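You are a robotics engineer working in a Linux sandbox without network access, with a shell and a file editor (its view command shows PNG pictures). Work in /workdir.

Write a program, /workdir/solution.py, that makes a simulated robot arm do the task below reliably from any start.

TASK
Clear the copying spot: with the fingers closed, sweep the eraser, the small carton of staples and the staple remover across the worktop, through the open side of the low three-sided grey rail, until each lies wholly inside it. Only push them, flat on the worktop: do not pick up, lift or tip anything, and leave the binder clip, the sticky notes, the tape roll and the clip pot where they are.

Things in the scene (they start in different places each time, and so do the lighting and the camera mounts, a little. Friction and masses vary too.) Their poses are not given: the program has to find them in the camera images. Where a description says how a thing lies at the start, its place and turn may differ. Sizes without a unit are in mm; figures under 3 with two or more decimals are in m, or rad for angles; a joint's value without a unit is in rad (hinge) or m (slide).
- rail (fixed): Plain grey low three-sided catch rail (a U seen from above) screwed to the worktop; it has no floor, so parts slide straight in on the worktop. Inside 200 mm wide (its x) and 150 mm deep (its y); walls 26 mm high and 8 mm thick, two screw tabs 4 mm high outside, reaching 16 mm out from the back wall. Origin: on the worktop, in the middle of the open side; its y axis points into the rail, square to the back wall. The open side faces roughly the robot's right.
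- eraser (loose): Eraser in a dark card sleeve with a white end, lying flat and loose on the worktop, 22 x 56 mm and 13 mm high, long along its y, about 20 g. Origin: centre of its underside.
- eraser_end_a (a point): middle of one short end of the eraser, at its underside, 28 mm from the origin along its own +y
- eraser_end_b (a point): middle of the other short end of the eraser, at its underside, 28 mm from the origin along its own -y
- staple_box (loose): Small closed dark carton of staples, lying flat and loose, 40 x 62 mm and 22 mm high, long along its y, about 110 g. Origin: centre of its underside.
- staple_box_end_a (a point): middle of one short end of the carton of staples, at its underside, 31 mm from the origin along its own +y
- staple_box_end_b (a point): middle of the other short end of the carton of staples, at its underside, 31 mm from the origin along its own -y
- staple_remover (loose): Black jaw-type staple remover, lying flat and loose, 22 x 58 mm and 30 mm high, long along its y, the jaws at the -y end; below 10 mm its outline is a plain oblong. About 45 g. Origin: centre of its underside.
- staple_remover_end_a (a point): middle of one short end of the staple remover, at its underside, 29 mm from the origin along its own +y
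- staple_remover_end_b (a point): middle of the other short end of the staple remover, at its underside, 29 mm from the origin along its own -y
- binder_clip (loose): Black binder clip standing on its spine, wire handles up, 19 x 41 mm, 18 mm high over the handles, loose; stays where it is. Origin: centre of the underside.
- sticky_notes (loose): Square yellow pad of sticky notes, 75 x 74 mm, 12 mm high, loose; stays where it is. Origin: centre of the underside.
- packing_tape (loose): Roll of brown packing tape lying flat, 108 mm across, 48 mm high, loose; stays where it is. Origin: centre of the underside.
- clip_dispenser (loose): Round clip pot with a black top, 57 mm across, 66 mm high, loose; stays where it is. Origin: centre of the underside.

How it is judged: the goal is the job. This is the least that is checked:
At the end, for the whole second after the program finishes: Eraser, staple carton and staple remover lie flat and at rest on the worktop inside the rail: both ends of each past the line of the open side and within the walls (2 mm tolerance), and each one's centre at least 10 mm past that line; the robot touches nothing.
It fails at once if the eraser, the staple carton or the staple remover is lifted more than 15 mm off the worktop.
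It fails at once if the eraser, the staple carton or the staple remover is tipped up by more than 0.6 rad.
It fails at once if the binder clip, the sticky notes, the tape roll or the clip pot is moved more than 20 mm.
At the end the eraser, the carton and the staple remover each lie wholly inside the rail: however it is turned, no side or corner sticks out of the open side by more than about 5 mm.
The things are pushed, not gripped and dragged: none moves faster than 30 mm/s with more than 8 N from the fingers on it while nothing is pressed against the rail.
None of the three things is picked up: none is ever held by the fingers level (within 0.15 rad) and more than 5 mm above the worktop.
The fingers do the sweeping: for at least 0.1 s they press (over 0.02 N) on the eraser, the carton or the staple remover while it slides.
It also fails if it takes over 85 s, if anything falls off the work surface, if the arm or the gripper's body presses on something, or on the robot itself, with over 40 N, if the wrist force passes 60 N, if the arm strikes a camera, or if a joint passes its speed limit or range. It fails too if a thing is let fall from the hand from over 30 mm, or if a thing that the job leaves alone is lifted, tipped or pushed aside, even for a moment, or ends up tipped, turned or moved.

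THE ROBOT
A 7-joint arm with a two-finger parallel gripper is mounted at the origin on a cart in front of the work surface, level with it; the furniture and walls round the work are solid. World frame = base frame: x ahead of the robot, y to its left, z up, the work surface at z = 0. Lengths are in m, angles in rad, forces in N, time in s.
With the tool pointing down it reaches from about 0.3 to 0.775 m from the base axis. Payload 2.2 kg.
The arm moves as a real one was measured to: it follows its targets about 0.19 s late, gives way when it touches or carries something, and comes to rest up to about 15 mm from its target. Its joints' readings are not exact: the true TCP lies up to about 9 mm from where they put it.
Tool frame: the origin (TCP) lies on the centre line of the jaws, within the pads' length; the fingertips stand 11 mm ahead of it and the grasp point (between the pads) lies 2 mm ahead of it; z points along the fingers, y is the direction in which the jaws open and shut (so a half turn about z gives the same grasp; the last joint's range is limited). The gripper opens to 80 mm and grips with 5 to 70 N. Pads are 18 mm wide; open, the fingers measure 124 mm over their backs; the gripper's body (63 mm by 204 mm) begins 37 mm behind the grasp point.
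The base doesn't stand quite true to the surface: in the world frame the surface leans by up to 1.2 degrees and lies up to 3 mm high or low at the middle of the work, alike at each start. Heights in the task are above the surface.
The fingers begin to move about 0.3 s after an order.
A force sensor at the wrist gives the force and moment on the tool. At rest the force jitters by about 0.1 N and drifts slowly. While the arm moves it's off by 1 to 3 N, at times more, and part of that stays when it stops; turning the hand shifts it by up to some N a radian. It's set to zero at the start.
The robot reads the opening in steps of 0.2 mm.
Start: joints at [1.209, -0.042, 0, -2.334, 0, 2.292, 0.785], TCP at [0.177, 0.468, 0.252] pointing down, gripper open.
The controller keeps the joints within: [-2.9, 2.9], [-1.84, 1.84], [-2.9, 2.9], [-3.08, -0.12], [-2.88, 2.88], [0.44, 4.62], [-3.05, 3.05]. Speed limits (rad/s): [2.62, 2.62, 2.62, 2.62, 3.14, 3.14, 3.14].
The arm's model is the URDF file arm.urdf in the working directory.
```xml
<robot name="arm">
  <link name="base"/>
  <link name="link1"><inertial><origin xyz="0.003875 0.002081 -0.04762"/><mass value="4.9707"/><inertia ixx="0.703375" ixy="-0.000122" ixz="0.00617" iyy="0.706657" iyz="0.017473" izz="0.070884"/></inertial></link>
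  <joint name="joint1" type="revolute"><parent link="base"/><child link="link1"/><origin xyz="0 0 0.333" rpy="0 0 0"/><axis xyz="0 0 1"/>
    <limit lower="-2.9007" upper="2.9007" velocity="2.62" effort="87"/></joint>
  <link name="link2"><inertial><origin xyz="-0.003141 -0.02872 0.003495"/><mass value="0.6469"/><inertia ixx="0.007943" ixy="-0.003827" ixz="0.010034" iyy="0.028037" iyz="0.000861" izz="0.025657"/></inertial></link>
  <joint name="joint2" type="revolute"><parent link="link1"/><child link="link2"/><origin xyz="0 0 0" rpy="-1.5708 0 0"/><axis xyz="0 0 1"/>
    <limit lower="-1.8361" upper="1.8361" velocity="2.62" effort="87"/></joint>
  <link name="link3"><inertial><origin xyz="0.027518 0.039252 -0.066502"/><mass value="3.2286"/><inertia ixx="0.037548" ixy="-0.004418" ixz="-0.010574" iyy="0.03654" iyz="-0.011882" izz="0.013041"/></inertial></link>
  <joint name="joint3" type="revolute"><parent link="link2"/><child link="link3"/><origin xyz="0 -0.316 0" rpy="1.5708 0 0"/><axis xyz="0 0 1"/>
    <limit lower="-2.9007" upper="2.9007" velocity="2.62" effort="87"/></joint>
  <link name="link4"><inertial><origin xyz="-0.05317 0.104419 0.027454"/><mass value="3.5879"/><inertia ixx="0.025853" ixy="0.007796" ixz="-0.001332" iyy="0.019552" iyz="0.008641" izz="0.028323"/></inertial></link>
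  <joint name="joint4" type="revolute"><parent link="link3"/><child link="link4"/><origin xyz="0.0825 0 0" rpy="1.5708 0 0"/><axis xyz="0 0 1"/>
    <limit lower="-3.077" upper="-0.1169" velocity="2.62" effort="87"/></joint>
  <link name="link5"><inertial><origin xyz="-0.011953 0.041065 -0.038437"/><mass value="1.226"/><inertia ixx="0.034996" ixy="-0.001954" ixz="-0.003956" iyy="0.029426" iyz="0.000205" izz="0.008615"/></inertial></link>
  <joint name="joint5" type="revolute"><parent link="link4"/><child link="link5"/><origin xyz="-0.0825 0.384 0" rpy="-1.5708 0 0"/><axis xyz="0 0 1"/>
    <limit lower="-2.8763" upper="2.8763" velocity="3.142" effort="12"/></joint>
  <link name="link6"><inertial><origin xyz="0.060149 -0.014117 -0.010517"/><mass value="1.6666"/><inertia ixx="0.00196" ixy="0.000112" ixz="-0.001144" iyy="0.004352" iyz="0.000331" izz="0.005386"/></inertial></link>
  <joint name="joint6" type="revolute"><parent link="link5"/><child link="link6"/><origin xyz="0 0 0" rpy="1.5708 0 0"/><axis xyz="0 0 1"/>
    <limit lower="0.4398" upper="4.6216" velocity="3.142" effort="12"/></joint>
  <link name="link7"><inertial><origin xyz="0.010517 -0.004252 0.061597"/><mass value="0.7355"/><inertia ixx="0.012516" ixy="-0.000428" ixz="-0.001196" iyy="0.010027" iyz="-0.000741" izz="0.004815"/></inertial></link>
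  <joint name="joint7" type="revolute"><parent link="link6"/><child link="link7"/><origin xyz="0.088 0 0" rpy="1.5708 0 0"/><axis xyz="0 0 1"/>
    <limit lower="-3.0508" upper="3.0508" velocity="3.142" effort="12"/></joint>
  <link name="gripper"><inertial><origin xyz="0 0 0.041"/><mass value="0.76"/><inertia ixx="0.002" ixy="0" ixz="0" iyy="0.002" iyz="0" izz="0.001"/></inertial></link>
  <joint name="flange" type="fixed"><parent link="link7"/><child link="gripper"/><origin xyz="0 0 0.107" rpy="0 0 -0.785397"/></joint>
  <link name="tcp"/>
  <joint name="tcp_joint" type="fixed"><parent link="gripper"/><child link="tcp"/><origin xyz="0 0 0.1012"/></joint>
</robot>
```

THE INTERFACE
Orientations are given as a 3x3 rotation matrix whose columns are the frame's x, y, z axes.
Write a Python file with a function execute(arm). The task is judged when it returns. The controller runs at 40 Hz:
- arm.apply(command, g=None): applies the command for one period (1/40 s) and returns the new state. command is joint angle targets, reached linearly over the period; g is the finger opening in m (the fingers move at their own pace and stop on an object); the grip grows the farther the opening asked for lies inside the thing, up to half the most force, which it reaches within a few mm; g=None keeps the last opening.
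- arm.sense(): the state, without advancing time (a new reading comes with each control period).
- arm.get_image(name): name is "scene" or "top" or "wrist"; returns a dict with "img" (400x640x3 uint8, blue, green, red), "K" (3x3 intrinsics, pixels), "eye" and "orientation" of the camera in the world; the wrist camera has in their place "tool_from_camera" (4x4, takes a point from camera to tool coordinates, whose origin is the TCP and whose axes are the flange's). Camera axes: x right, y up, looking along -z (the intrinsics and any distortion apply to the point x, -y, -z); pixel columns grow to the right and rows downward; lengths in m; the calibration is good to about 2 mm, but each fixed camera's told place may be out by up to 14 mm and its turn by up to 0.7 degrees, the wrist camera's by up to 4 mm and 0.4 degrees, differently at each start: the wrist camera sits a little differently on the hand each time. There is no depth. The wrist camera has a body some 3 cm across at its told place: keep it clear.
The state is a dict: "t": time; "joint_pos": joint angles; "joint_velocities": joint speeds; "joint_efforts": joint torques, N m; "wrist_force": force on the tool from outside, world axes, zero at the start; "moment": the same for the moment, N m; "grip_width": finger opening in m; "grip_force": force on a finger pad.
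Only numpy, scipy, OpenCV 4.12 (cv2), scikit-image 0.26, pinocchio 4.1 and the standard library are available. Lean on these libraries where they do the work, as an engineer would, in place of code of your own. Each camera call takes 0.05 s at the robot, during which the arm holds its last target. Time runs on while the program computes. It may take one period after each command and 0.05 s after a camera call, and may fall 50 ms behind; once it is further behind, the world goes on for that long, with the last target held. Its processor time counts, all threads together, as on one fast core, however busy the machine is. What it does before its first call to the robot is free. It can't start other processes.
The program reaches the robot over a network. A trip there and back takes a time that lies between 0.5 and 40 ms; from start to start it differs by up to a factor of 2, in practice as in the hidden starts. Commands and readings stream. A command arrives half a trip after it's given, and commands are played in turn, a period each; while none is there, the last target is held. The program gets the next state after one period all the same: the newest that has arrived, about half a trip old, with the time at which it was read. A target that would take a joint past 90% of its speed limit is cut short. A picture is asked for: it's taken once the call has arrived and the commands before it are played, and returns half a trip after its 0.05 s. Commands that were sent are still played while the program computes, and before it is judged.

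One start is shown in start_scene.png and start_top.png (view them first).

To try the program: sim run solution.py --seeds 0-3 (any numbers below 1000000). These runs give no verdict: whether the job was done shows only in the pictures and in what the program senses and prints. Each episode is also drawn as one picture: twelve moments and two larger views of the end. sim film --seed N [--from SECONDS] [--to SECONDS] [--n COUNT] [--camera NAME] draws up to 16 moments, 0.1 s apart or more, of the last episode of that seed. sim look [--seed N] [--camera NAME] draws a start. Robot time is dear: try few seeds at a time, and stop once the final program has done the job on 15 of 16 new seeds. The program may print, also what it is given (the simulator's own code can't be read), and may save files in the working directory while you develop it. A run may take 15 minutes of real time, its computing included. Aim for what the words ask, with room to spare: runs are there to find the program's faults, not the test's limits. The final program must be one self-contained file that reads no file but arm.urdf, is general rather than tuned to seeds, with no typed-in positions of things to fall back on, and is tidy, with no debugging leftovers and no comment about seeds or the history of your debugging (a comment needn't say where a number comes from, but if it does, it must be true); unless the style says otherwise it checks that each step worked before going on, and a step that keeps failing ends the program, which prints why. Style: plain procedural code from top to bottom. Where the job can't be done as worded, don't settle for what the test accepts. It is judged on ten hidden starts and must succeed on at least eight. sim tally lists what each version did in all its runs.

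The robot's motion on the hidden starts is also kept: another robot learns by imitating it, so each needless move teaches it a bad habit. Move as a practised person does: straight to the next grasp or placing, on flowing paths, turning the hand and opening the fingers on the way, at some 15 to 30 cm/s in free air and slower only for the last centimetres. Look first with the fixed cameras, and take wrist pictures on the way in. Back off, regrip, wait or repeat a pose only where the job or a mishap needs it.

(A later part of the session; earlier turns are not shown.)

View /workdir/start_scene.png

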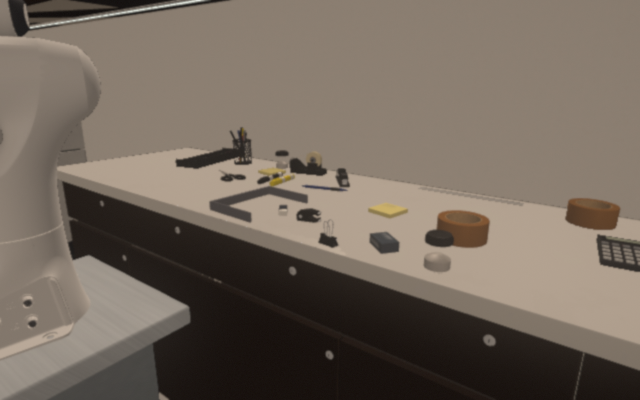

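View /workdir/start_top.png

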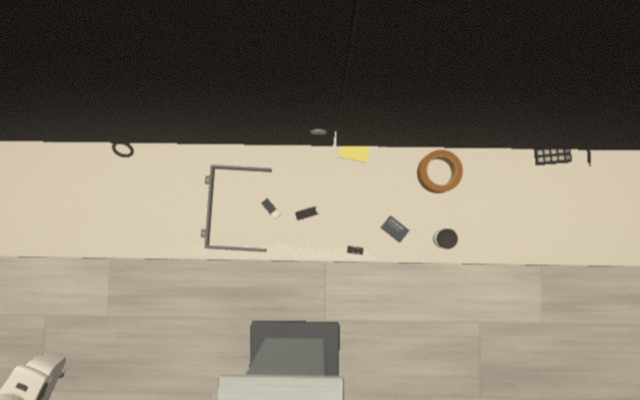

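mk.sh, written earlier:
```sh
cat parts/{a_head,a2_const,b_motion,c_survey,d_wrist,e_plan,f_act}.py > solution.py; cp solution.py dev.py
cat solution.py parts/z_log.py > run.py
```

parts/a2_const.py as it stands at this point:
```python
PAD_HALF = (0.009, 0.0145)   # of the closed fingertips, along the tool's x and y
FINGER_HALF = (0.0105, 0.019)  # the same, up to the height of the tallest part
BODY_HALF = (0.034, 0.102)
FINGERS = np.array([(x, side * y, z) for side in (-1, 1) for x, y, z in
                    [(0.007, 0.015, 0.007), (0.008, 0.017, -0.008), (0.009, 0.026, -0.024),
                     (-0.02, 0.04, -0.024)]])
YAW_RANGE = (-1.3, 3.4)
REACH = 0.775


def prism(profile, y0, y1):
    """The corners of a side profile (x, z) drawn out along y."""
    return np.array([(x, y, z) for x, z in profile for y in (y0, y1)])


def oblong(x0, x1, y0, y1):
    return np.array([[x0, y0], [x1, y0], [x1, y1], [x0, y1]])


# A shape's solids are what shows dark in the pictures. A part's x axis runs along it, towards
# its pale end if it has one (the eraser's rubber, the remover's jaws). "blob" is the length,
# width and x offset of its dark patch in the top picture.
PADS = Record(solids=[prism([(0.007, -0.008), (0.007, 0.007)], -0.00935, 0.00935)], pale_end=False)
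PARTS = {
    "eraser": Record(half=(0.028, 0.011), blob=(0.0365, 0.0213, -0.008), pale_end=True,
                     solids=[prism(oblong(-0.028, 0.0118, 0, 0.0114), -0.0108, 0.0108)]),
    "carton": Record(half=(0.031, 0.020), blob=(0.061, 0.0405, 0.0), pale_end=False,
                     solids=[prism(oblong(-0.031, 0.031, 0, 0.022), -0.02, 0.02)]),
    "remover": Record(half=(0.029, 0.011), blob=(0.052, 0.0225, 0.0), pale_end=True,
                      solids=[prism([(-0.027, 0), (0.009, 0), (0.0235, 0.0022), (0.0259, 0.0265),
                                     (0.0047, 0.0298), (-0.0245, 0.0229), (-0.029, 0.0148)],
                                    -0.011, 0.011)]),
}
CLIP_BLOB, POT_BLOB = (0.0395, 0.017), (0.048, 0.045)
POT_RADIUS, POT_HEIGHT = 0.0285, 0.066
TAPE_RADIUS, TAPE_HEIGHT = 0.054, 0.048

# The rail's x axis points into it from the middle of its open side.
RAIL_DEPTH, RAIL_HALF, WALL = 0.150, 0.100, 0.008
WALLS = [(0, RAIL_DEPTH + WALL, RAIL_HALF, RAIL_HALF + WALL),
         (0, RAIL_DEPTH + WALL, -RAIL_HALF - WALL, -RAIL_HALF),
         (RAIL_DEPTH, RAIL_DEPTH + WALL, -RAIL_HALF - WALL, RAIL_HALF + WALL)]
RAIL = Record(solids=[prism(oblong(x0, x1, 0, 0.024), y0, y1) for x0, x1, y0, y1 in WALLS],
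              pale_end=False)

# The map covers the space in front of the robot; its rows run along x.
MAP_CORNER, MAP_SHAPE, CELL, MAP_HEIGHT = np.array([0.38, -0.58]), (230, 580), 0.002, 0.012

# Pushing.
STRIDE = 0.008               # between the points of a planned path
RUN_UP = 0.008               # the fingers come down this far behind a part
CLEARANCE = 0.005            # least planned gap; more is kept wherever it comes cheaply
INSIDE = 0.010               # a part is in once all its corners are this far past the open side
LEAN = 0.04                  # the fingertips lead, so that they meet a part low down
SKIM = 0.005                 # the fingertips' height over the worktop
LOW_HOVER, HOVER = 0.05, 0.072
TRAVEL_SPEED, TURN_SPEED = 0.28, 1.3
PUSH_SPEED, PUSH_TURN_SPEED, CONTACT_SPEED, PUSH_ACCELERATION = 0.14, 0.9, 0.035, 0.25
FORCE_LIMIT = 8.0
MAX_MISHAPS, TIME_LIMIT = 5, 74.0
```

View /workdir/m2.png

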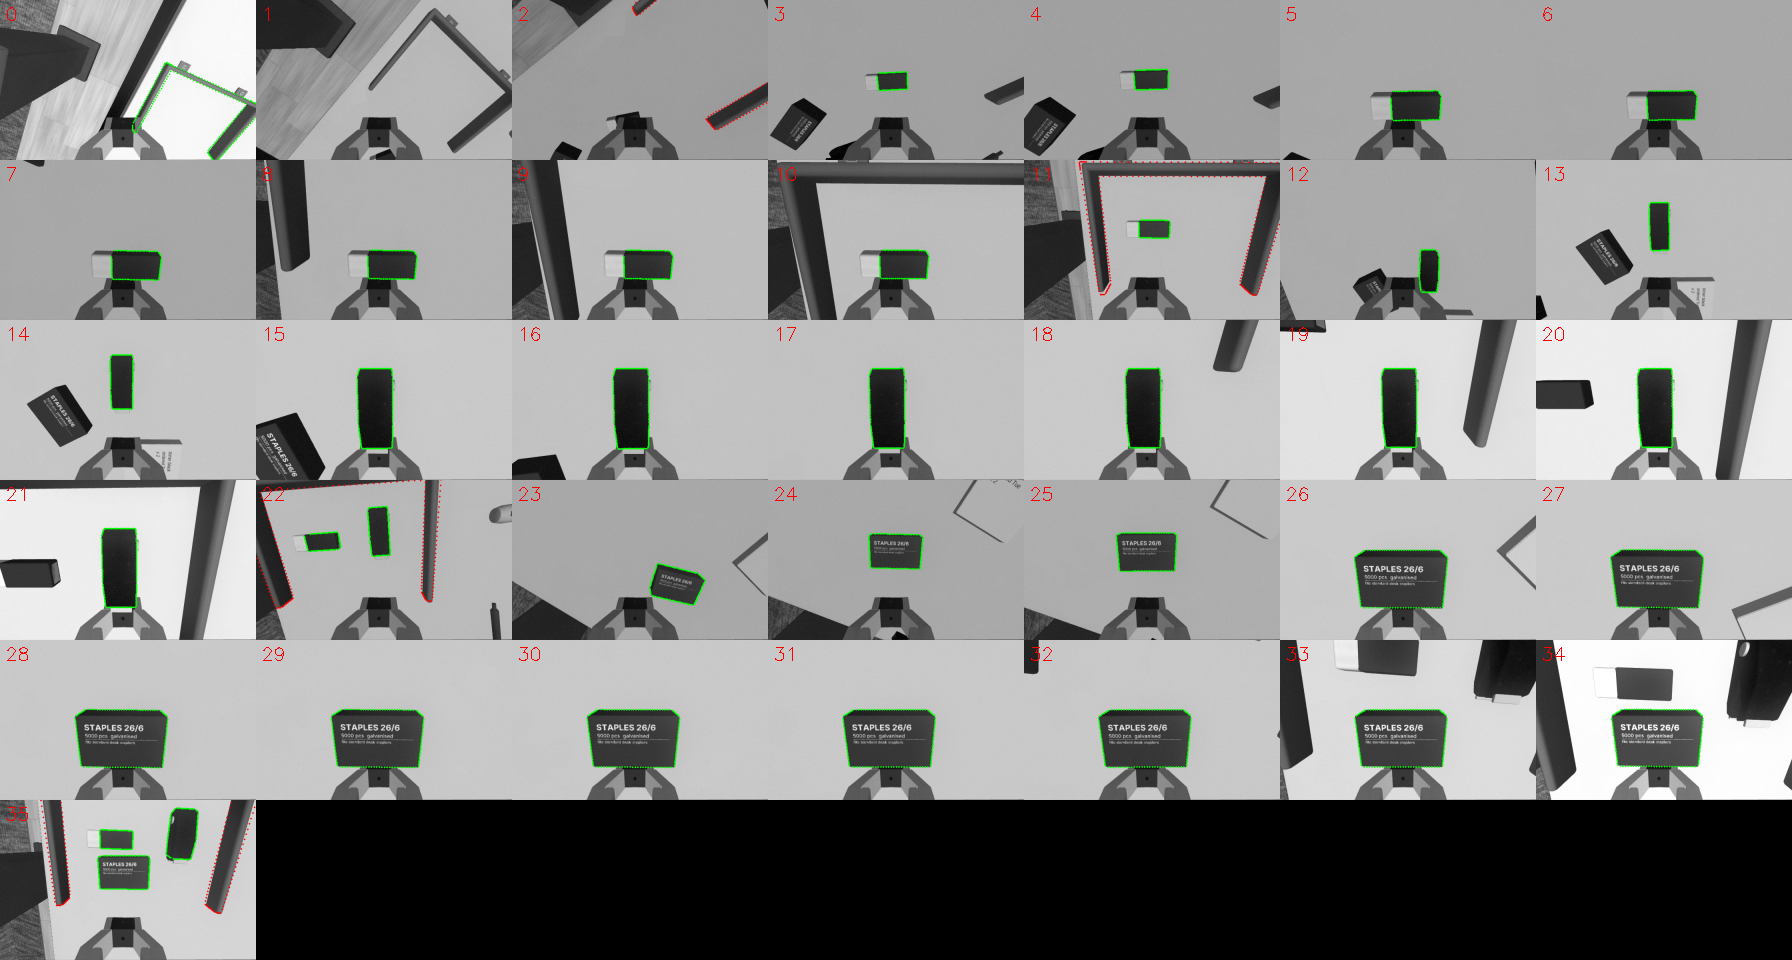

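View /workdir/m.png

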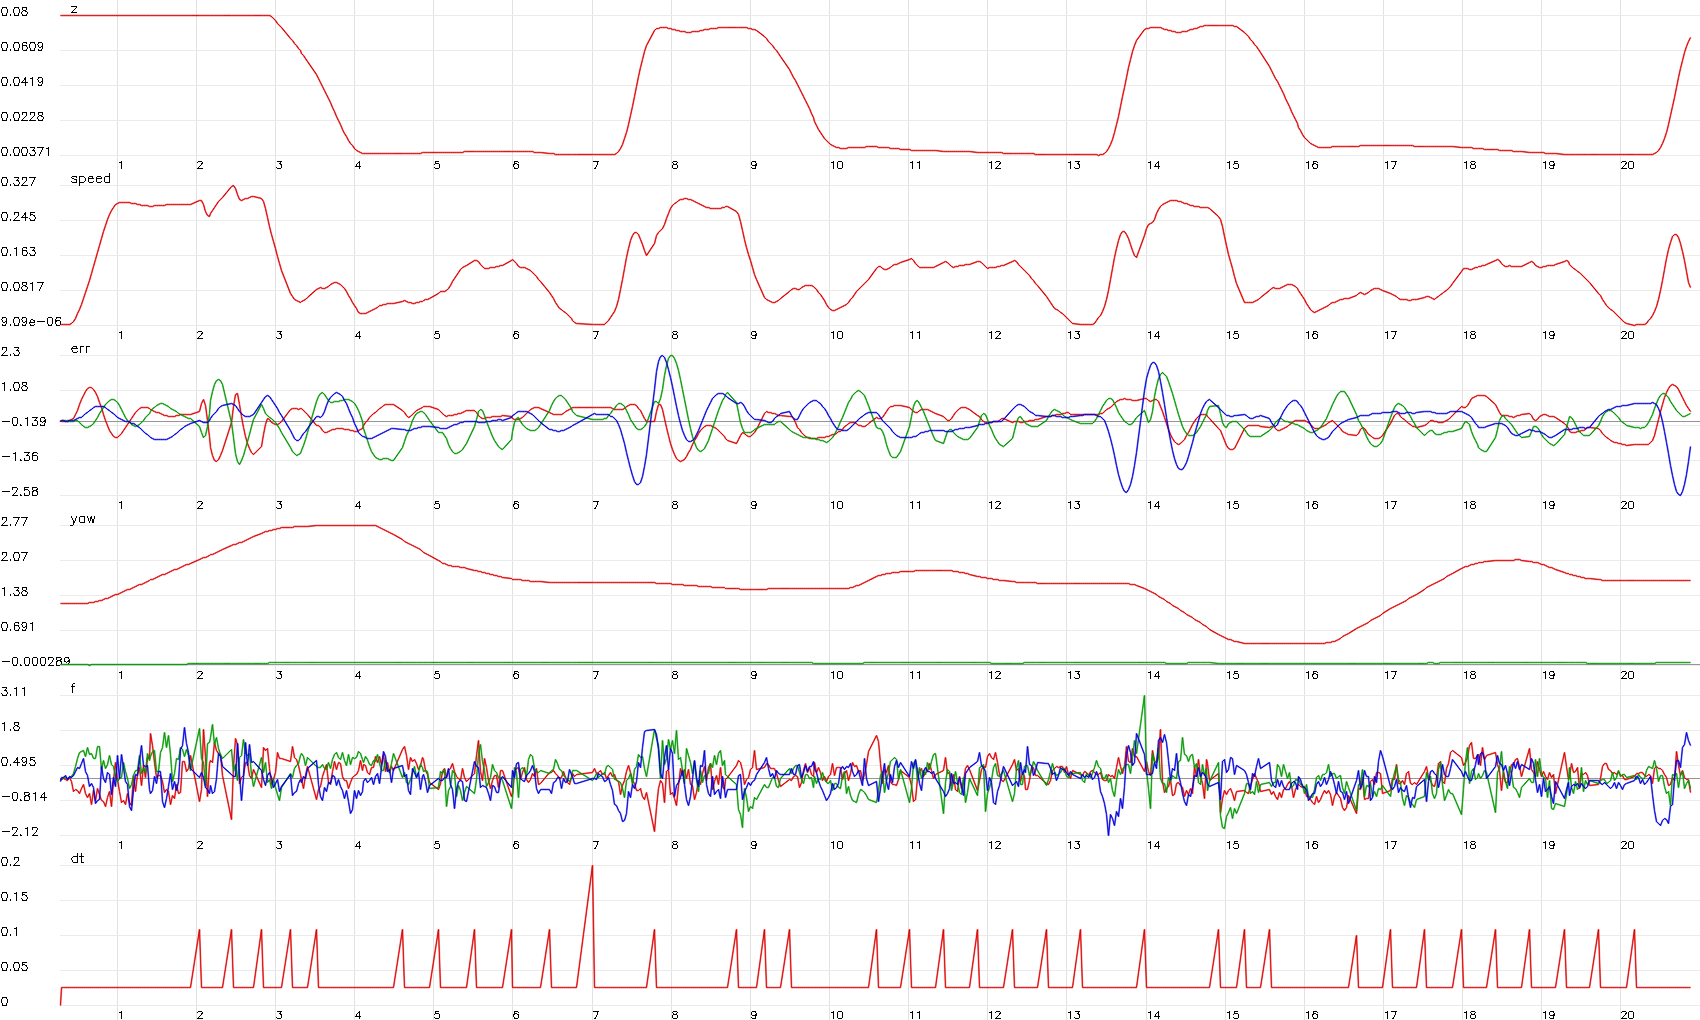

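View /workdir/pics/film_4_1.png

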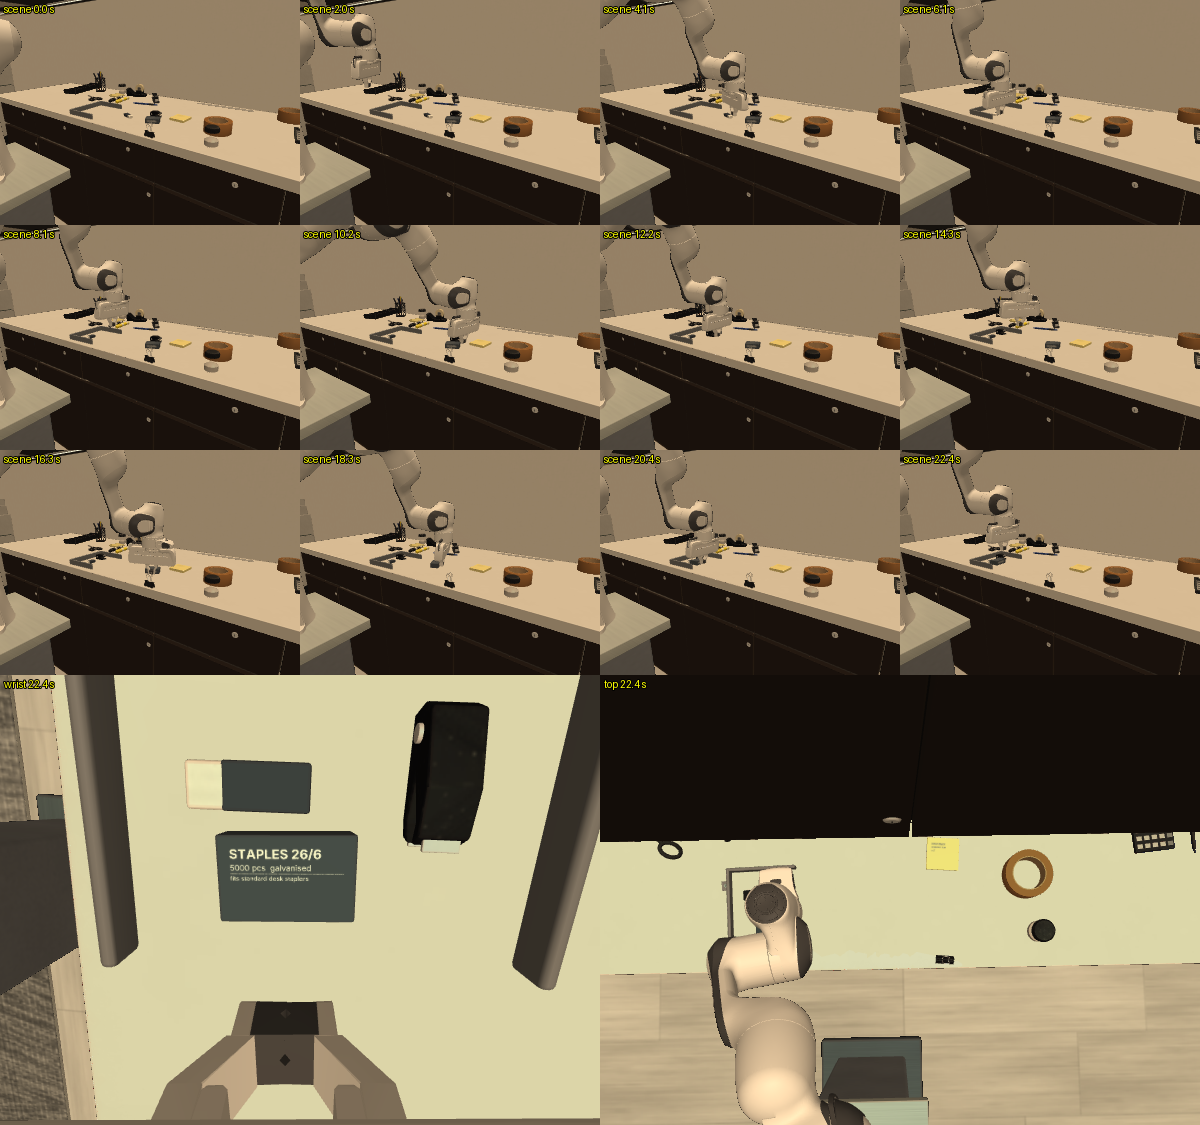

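```bash
cd /workdir; sed -i 's/prism(\[(0.007, -0.008), (0.007, 0.007)\]/prism([(0.0095, -0.008), (0.0095, 0.007)]/; s/\[(0.007, 0.015, 0.007), (0.008, 0.017, -0.008), (0.009, 0.026, -0.024),/[(0.0095, 0.015, 0.007), (0.0105, 0.017, -0.008), (0.0115, 0.026, -0.024),/' parts/a2_const.py; bash mk.sh
cp run.py ex3.py; cat >> ex3.py <<'E'
LEAN=-.22; SKIM=.007; RUN_UP=.014
_clear=clear_spot
def clear_spot(r,w):
    _clear(r,w); X=LOG['x']=[]
    def go(p,T): follow(r,add_move(r,np.array(p)-destination(r),now(r),T)+.2)
    def wr(tag):
        v=wrist_view(r); X.append((tag,len(LOG['pics'])-1))
    def sc(tag): step(r); X.append((tag,hand_pose(r.state['joint_pos']),r.arm.get_image('scene'),r.state['wrist_force'])); r.state=r.arm.sense()
    h=np.pi/2; p=w.others[0].pose.copy(); z=level(w,p); t=w.others[1].pose; print('pot',p,'lev',z,'tape',t,level(w,t))
    go([p[0],p[1]-.05,.1,h,0],3.); wr('pot')
    go([p[0],p[1]+.075,.1,h,0],1.); go([p[0],p[1]+.075,z+.007,h,0],1.)
    for d in np.arange(.066,.041,-.002): go([p[0],p[1]+d,z+.007,h,0],.2); sc('a')
    go([p[0],p[1]+.06,z+.007,h,0],.5); sc('a');go([p[0],p[1]+.06,.1,h,0],.8); go([p[0],p[1]-.055,.1,h,0],1.); wr('pot2')
    go([t[0]-.03,t[1]+.085,.1,0,0],2.); go([t[0]-.03,t[1]+.085,level(w,t)+.015,0,0],1.)
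    f0=r.state['wrist_force'][2]; e=add_move(r,[0,0,-.025,0,0],now(r),2.,.2)
    while r.state['wrist_force'][2]-f0<2.5 and now(r)<e: step(r)
    print('tape touch',hand_pose(r.state['joint_pos']),r.state['wrist_force'],r.state['moment']); brake(r,.1); go(destination(r)+[0,0,.07,0,0],.8)
    go([t[0]-.03,t[1]+.12,.08,h,0],1.5); go([t[0]-.03,t[1]+.12,level(w,t)+.012,h,0],1.)
    f0=r.state['wrist_force'][2]; e=add_move(r,[0,0,-.025,0,0],now(r),2.,.2)
    while r.state['wrist_force'][2]-f0<2.5 and now(r)<e: step(r)
    print('table touch',hand_pose(r.state['joint_pos']),r.state['wrist_force'],r.state['moment'],level(w,destination(r))); brake(r,.1); go(destination(r)+[0,0,.07,0,0],.8)
E
sim run ex3.py --seeds 17-17; python3 an.py 1
```

```text
seed 17: ran (46.83 s, 0.22 s of it while the program computed)
  peaks (forces smoothed over 0.04 s; joint_speed as a share of its limit): {'wrist_N': 4.1, 'joint_speed': 0.54}
  printed:
    pot [ 0.52483145 -0.37801226  0.        ] lev 0.004497080037546094 tape [ 0.66048722 -0.34799531  0.        ] 0.004671623153642084
    tape touch [ 0.63015168 -0.26283409  0.01114656 -0.00103526 -0.00289135] [-1.44192253  1.17873828  5.39286317] [-0.48910209  0.39789249 -0.09105588]
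    table touch [ 6.30168969e-01 -2.28063090e-01  6.81182601e-03  1.57467734e+00
     -1.41968647e-03] [-4.03591074  1.57479154  8.16282081] [0.26724631 0.79245616 0.02421369] 0.003919691335521132
    The eraser, the carton and the staple remover lie inside the rail.
    log 1 [('carton', 1, 0.0, np.float64(0.31), 2.8), ('remover', 3, 0.0, np.float64(0.23), 8.7), ('eraser', 1, 0.0, np.float64(0.41), 14.2)] depth [np.float64(0.029), np.float64(0.084), np.float64(0.066)]
seed 17 drawn, picture: /workdir/pics/film_5_17.png
1 run
pads [[ 0.3 -0.1 -0.6]
 [ 0.3 -0.1 -0.5]
 [ 0.4 -0.1 -0.6]
 [ 0.4 -0.1 -0.7]
 [ 0.4 -0.1 -0.6]]
 0   1.6 rail    NO sNone d [-567.7 -133.1] rel [-392.5   47.4] 0.74 z -0.5 lev 0.0 tip 162.4 m 0.92 0.87 sh 1.00 [0.6 0.1 0.8]
 1   1.9 carton  ok sNone d [24.8 -9.9] rel [  31.  -204.9] -0.27 z 1.5 lev 0.3 tip 126.1 m 0.99 sh 0.48 [0.5 1.3 1.6]
 1   1.9 rail    NO sNone d [-567.6 -133.1] rel [-380.8   87.3] -0.66 z -0.6 lev 0.3 tip 128.2 m 0.92 sh 1.00 [0.6 0.1 0.8]
 2   2.3 carton  ok sNone d [-1.3  1.5] rel [ 59.4 -89.5] -0.10 z 1.6 lev 1.3 tip 92.7 m 0.98 sh 1.00 [0.1 0.2 0.3]
 2   2.3 rail    NO sNone d [-592.4 -123.3] rel [-393.5  130.7] -0.50 z -0.7 lev 1.3 tip 95.0 m 0.93 sh 1.00 [0.6 0.1 0.8]
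 3   2.7 carton  ok sNone d [-2.4 -0.2] rel [45.2 -4. ] 0.00 z -0.0 lev 0.2 tip 70.2 m 0.96 0.94 sh 1.00 [0.1 0.1 0.3]
 4   3.0 carton  ok s0 d [-0.5 -0.8] rel [39.7  2.7] 0.00 z -1.1 lev -0.4 tip 53.5 m 0.94 sh 1.00 [0.1 0.1 0.2]
 5   4.3 carton  ok s0 d [3.1 3.8] rel [33.7  1.2] -0.01 z 0.1 lev -0.3 tip 6.4 m 0.85 sh 0.86 [0.1 0.1 0.1]
 6   4.7 carton  ok s0 d [0.2 0.6] rel [33.6  1.2] -0.01 z 0.0 lev -0.2 tip 6.8 m 0.87 sh 0.86 [0.1 0.1 0.1]
 7   5.1 carton  ok s0 d [-0.1 -0. ] rel [33.4  1.2] -0.01 z -0.1 lev -0.1 tip 7.0 m 0.87 sh 0.86 [0.1 0.1 0.1]
 8   5.5 carton  ok s0 d [-0.1 -0.2] rel [33.3  1.3] -0.01 z -0.7 lev -0.3 tip 7.4 m 0.88 sh 0.85 [0.  0.1 0.1]
 9   5.9 carton  ok s0 d [ 0.  -0.3] rel [33.   1.2] -0.01 z -1.5 lev -0.8 tip 8.4 m 0.88 sh 0.86 [0.1 0.1 0.1]
10   6.3 carton  ok s0 d [ 0.  -0.2] rel [33.   1.2] -0.01 z -2.1 lev -1.4 tip 8.7 m 0.88 sh 0.86 [0.1 0.1 0.1]
11   6.7 carton  ok s0 d [-0.1  0. ] rel [33.   1.3] -0.00 z -2.3 lev -1.6 tip 8.6 m 0.88 sh 0.86 [0.1 0.1 0.1]
12   7.5 rail    NO sNone d [2.5 7.3] rel [-45.8 -37.7] -0.03 z 2.0 lev -1.5 tip 64.8 m 0.57 sh 0.45 [0.1 0.3 0.2]
12   7.5 carton  ok sNone d [ 1.1 -0.8] rel [50.9  5. ] -0.01 z -3.9 lev -2.0 tip 70.7 m 0.97 sh 1.00 [0.1 0.1 0.3]
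13   8.2 remover ok sNone d [-3.   2.2] rel [-29.4 -10.9] 0.06 z 9.3 lev 0.4 tip 61.2 m 0.79 0.63 sh 0.66 [0.4 0.9 1.1]
14   8.6 remover ok sNone d [ 0.1 -2.7] rel [28.  2.] -0.01 z 0.7 lev 1.0 tip 69.6 m 0.84 0.66 sh 1.00 [0.1 0.2 0.4]
15   8.9 remover ok s1 d [ 0.  -0.7] rel [32.5  0.1] -0.00 z 1.2 lev 1.2 tip 53.0 m 0.82 sh 1.00 [0.1 0.2 0.3]
16  10.2 remover ok s1 d [-0.3  4.7] rel [24.7  0.4] -0.04 z 2.3 lev 1.2 tip 5.3 m 0.66 sh 0.70 [0.1 0.1 0.2]
17  10.6 remover ok s1 d [-0.1  0.1] rel [23.3  0.4] -0.04 z 2.3 lev 0.9 tip 6.0 m 0.63 sh 0.69 [0.1 0.1 0.2]
18  11.0 remover ok s1 d [0.2 1.4] rel [24.8  0.4] -0.05 z 0.4 lev 0.2 tip 6.5 m 0.66 sh 0.70 [0.1 0.1 0.2]
19  11.4 remover ok s1 d [0.1 0.5] rel [24.8  0.3] -0.05 z -0.3 lev -0.4 tip 7.0 m 0.67 sh 0.70 [0.1 0.1 0.2]
20  11.8 remover ok s1 d [-0.   0.2] rel [24.9  0.3] -0.05 z -0.5 lev -0.6 tip 7.0 m 0.66 sh 0.70 [0.1 0.1 0.2]
21  12.7 rail    NO sNone d [3.  4.5] rel [-29.7  37. ] 0.04 z -1.5 lev -0.4 tip 69.3 m 0.57 sh 0.39 [0.1 0.3 0.2]
21  12.7 carton  ok sNone d [-0.7 -1.4] rel [66.  87.1] 0.06 z -5.8 lev -0.4 tip 73.5 m 0.87 sh 0.89 [0.2 0.1 0.3]
21  12.7 remover ok sNone d [ 0.6 -0.5] rel [43.7 -1.7] -0.00 z -2.6 lev -0.7 tip 70.4 m 0.86 sh 1.00 [0.1 0.2 0.4]
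22  13.7 eraser  ok sNone d [ 2.7 -4. ] rel [-26.6 -48.7] -0.20 z 3.3 lev 1.5 tip 70.8 m 0.99 sh 1.00 [0.5 0.7 0.9]
23  14.1 eraser  ok sNone d [-0.9  0.6] rel [31.9 -6.6] 0.01 z 1.6 lev 1.8 tip 69.8 m 0.98 sh 1.00 [0.3 0.2 0.7]
24  14.4 eraser  ok s2 d [-0.9  0.3] rel [33.7  2.4] 0.01 z 1.7 lev 1.8 tip 54.8 m 0.98 sh 1.00 [0.3 0.1 0.5]
25  15.7 eraser  ok s2 d [0.3 1.6] rel [21.2  1.2] -0.02 z 2.7 lev 2.1 tip 6.2 m 0.96 sh 0.74 [0.2 0.1 0.3]
26  16.1 eraser  ok s2 d [-0.1  0.4] rel [21.2  1.2] -0.02 z 2.8 lev 2.3 tip 6.2 m 0.96 sh 0.74 [0.2 0.2 0.3]
27  16.6 eraser  ok s2 d [-0.1  0.2] rel [21.3  1.2] -0.01 z 2.7 lev 2.2 tip 6.3 m 0.96 sh 0.74 [0.1 0.2 0.3]
28  17.0 eraser  ok s2 d [-0.  0.] rel [21.3  1.2] -0.01 z 2.0 lev 1.7 tip 6.4 m 0.96 sh 0.74 [0.1 0.2 0.3]
29  17.5 eraser  ok s2 d [-0.  -0.1] rel [21.1  1.2] -0.01 z 1.4 lev 1.1 tip 6.6 m 0.95 sh 0.75 [0.1 0.2 0.3]
30  17.9 eraser  ok s2 d [-0.  -0.1] rel [21.1  1.2] -0.01 z 0.8 lev 0.4 tip 6.7 m 0.94 sh 0.75 [0.1 0.2 0.3]
31  18.4 eraser  ok s2 d [-0.  -0.1] rel [21.   1.2] -0.01 z 0.1 lev -0.3 tip 6.8 m 0.94 sh 0.75 [0.1 0.2 0.3]
32  18.8 eraser  ok s2 d [-0.1  0.1] rel [21.2  1.3] -0.01 z -0.5 lev -0.6 tip 6.8 m 0.76 sh 0.75 [0.1 0.3 0.3]
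33  19.7 rail    NO sNone d [3.4 6. ] rel [-6.5 19.3] 0.01 z 0.1 lev -0.5 tip 72.7 m 0.60 sh 0.36 [0.1 0.2 0.2]
33  19.7 eraser  ok sNone d [ 1.1 -0.1] rel [27.6  0.6] -0.01 z -2.6 lev -0.6 tip 75.4 m 0.99 sh 1.00 [0.2 0.3 0.7]
33  19.7 carton  ok sNone d [-0.2 -0.3] rel [90.5 66.4] 0.03 z -5.2 lev -0.6 tip 78.0 m 0.98 sh 0.50 [0.3 0.1 0.4]
33  19.7 remover ok sNone d [0.6 1.7] rel [ 66.5 -21.3] -0.02 z -0.8 lev -0.5 tip 73.6 m 0.78 sh 1.00 [0.1 0.1 0.4]
```

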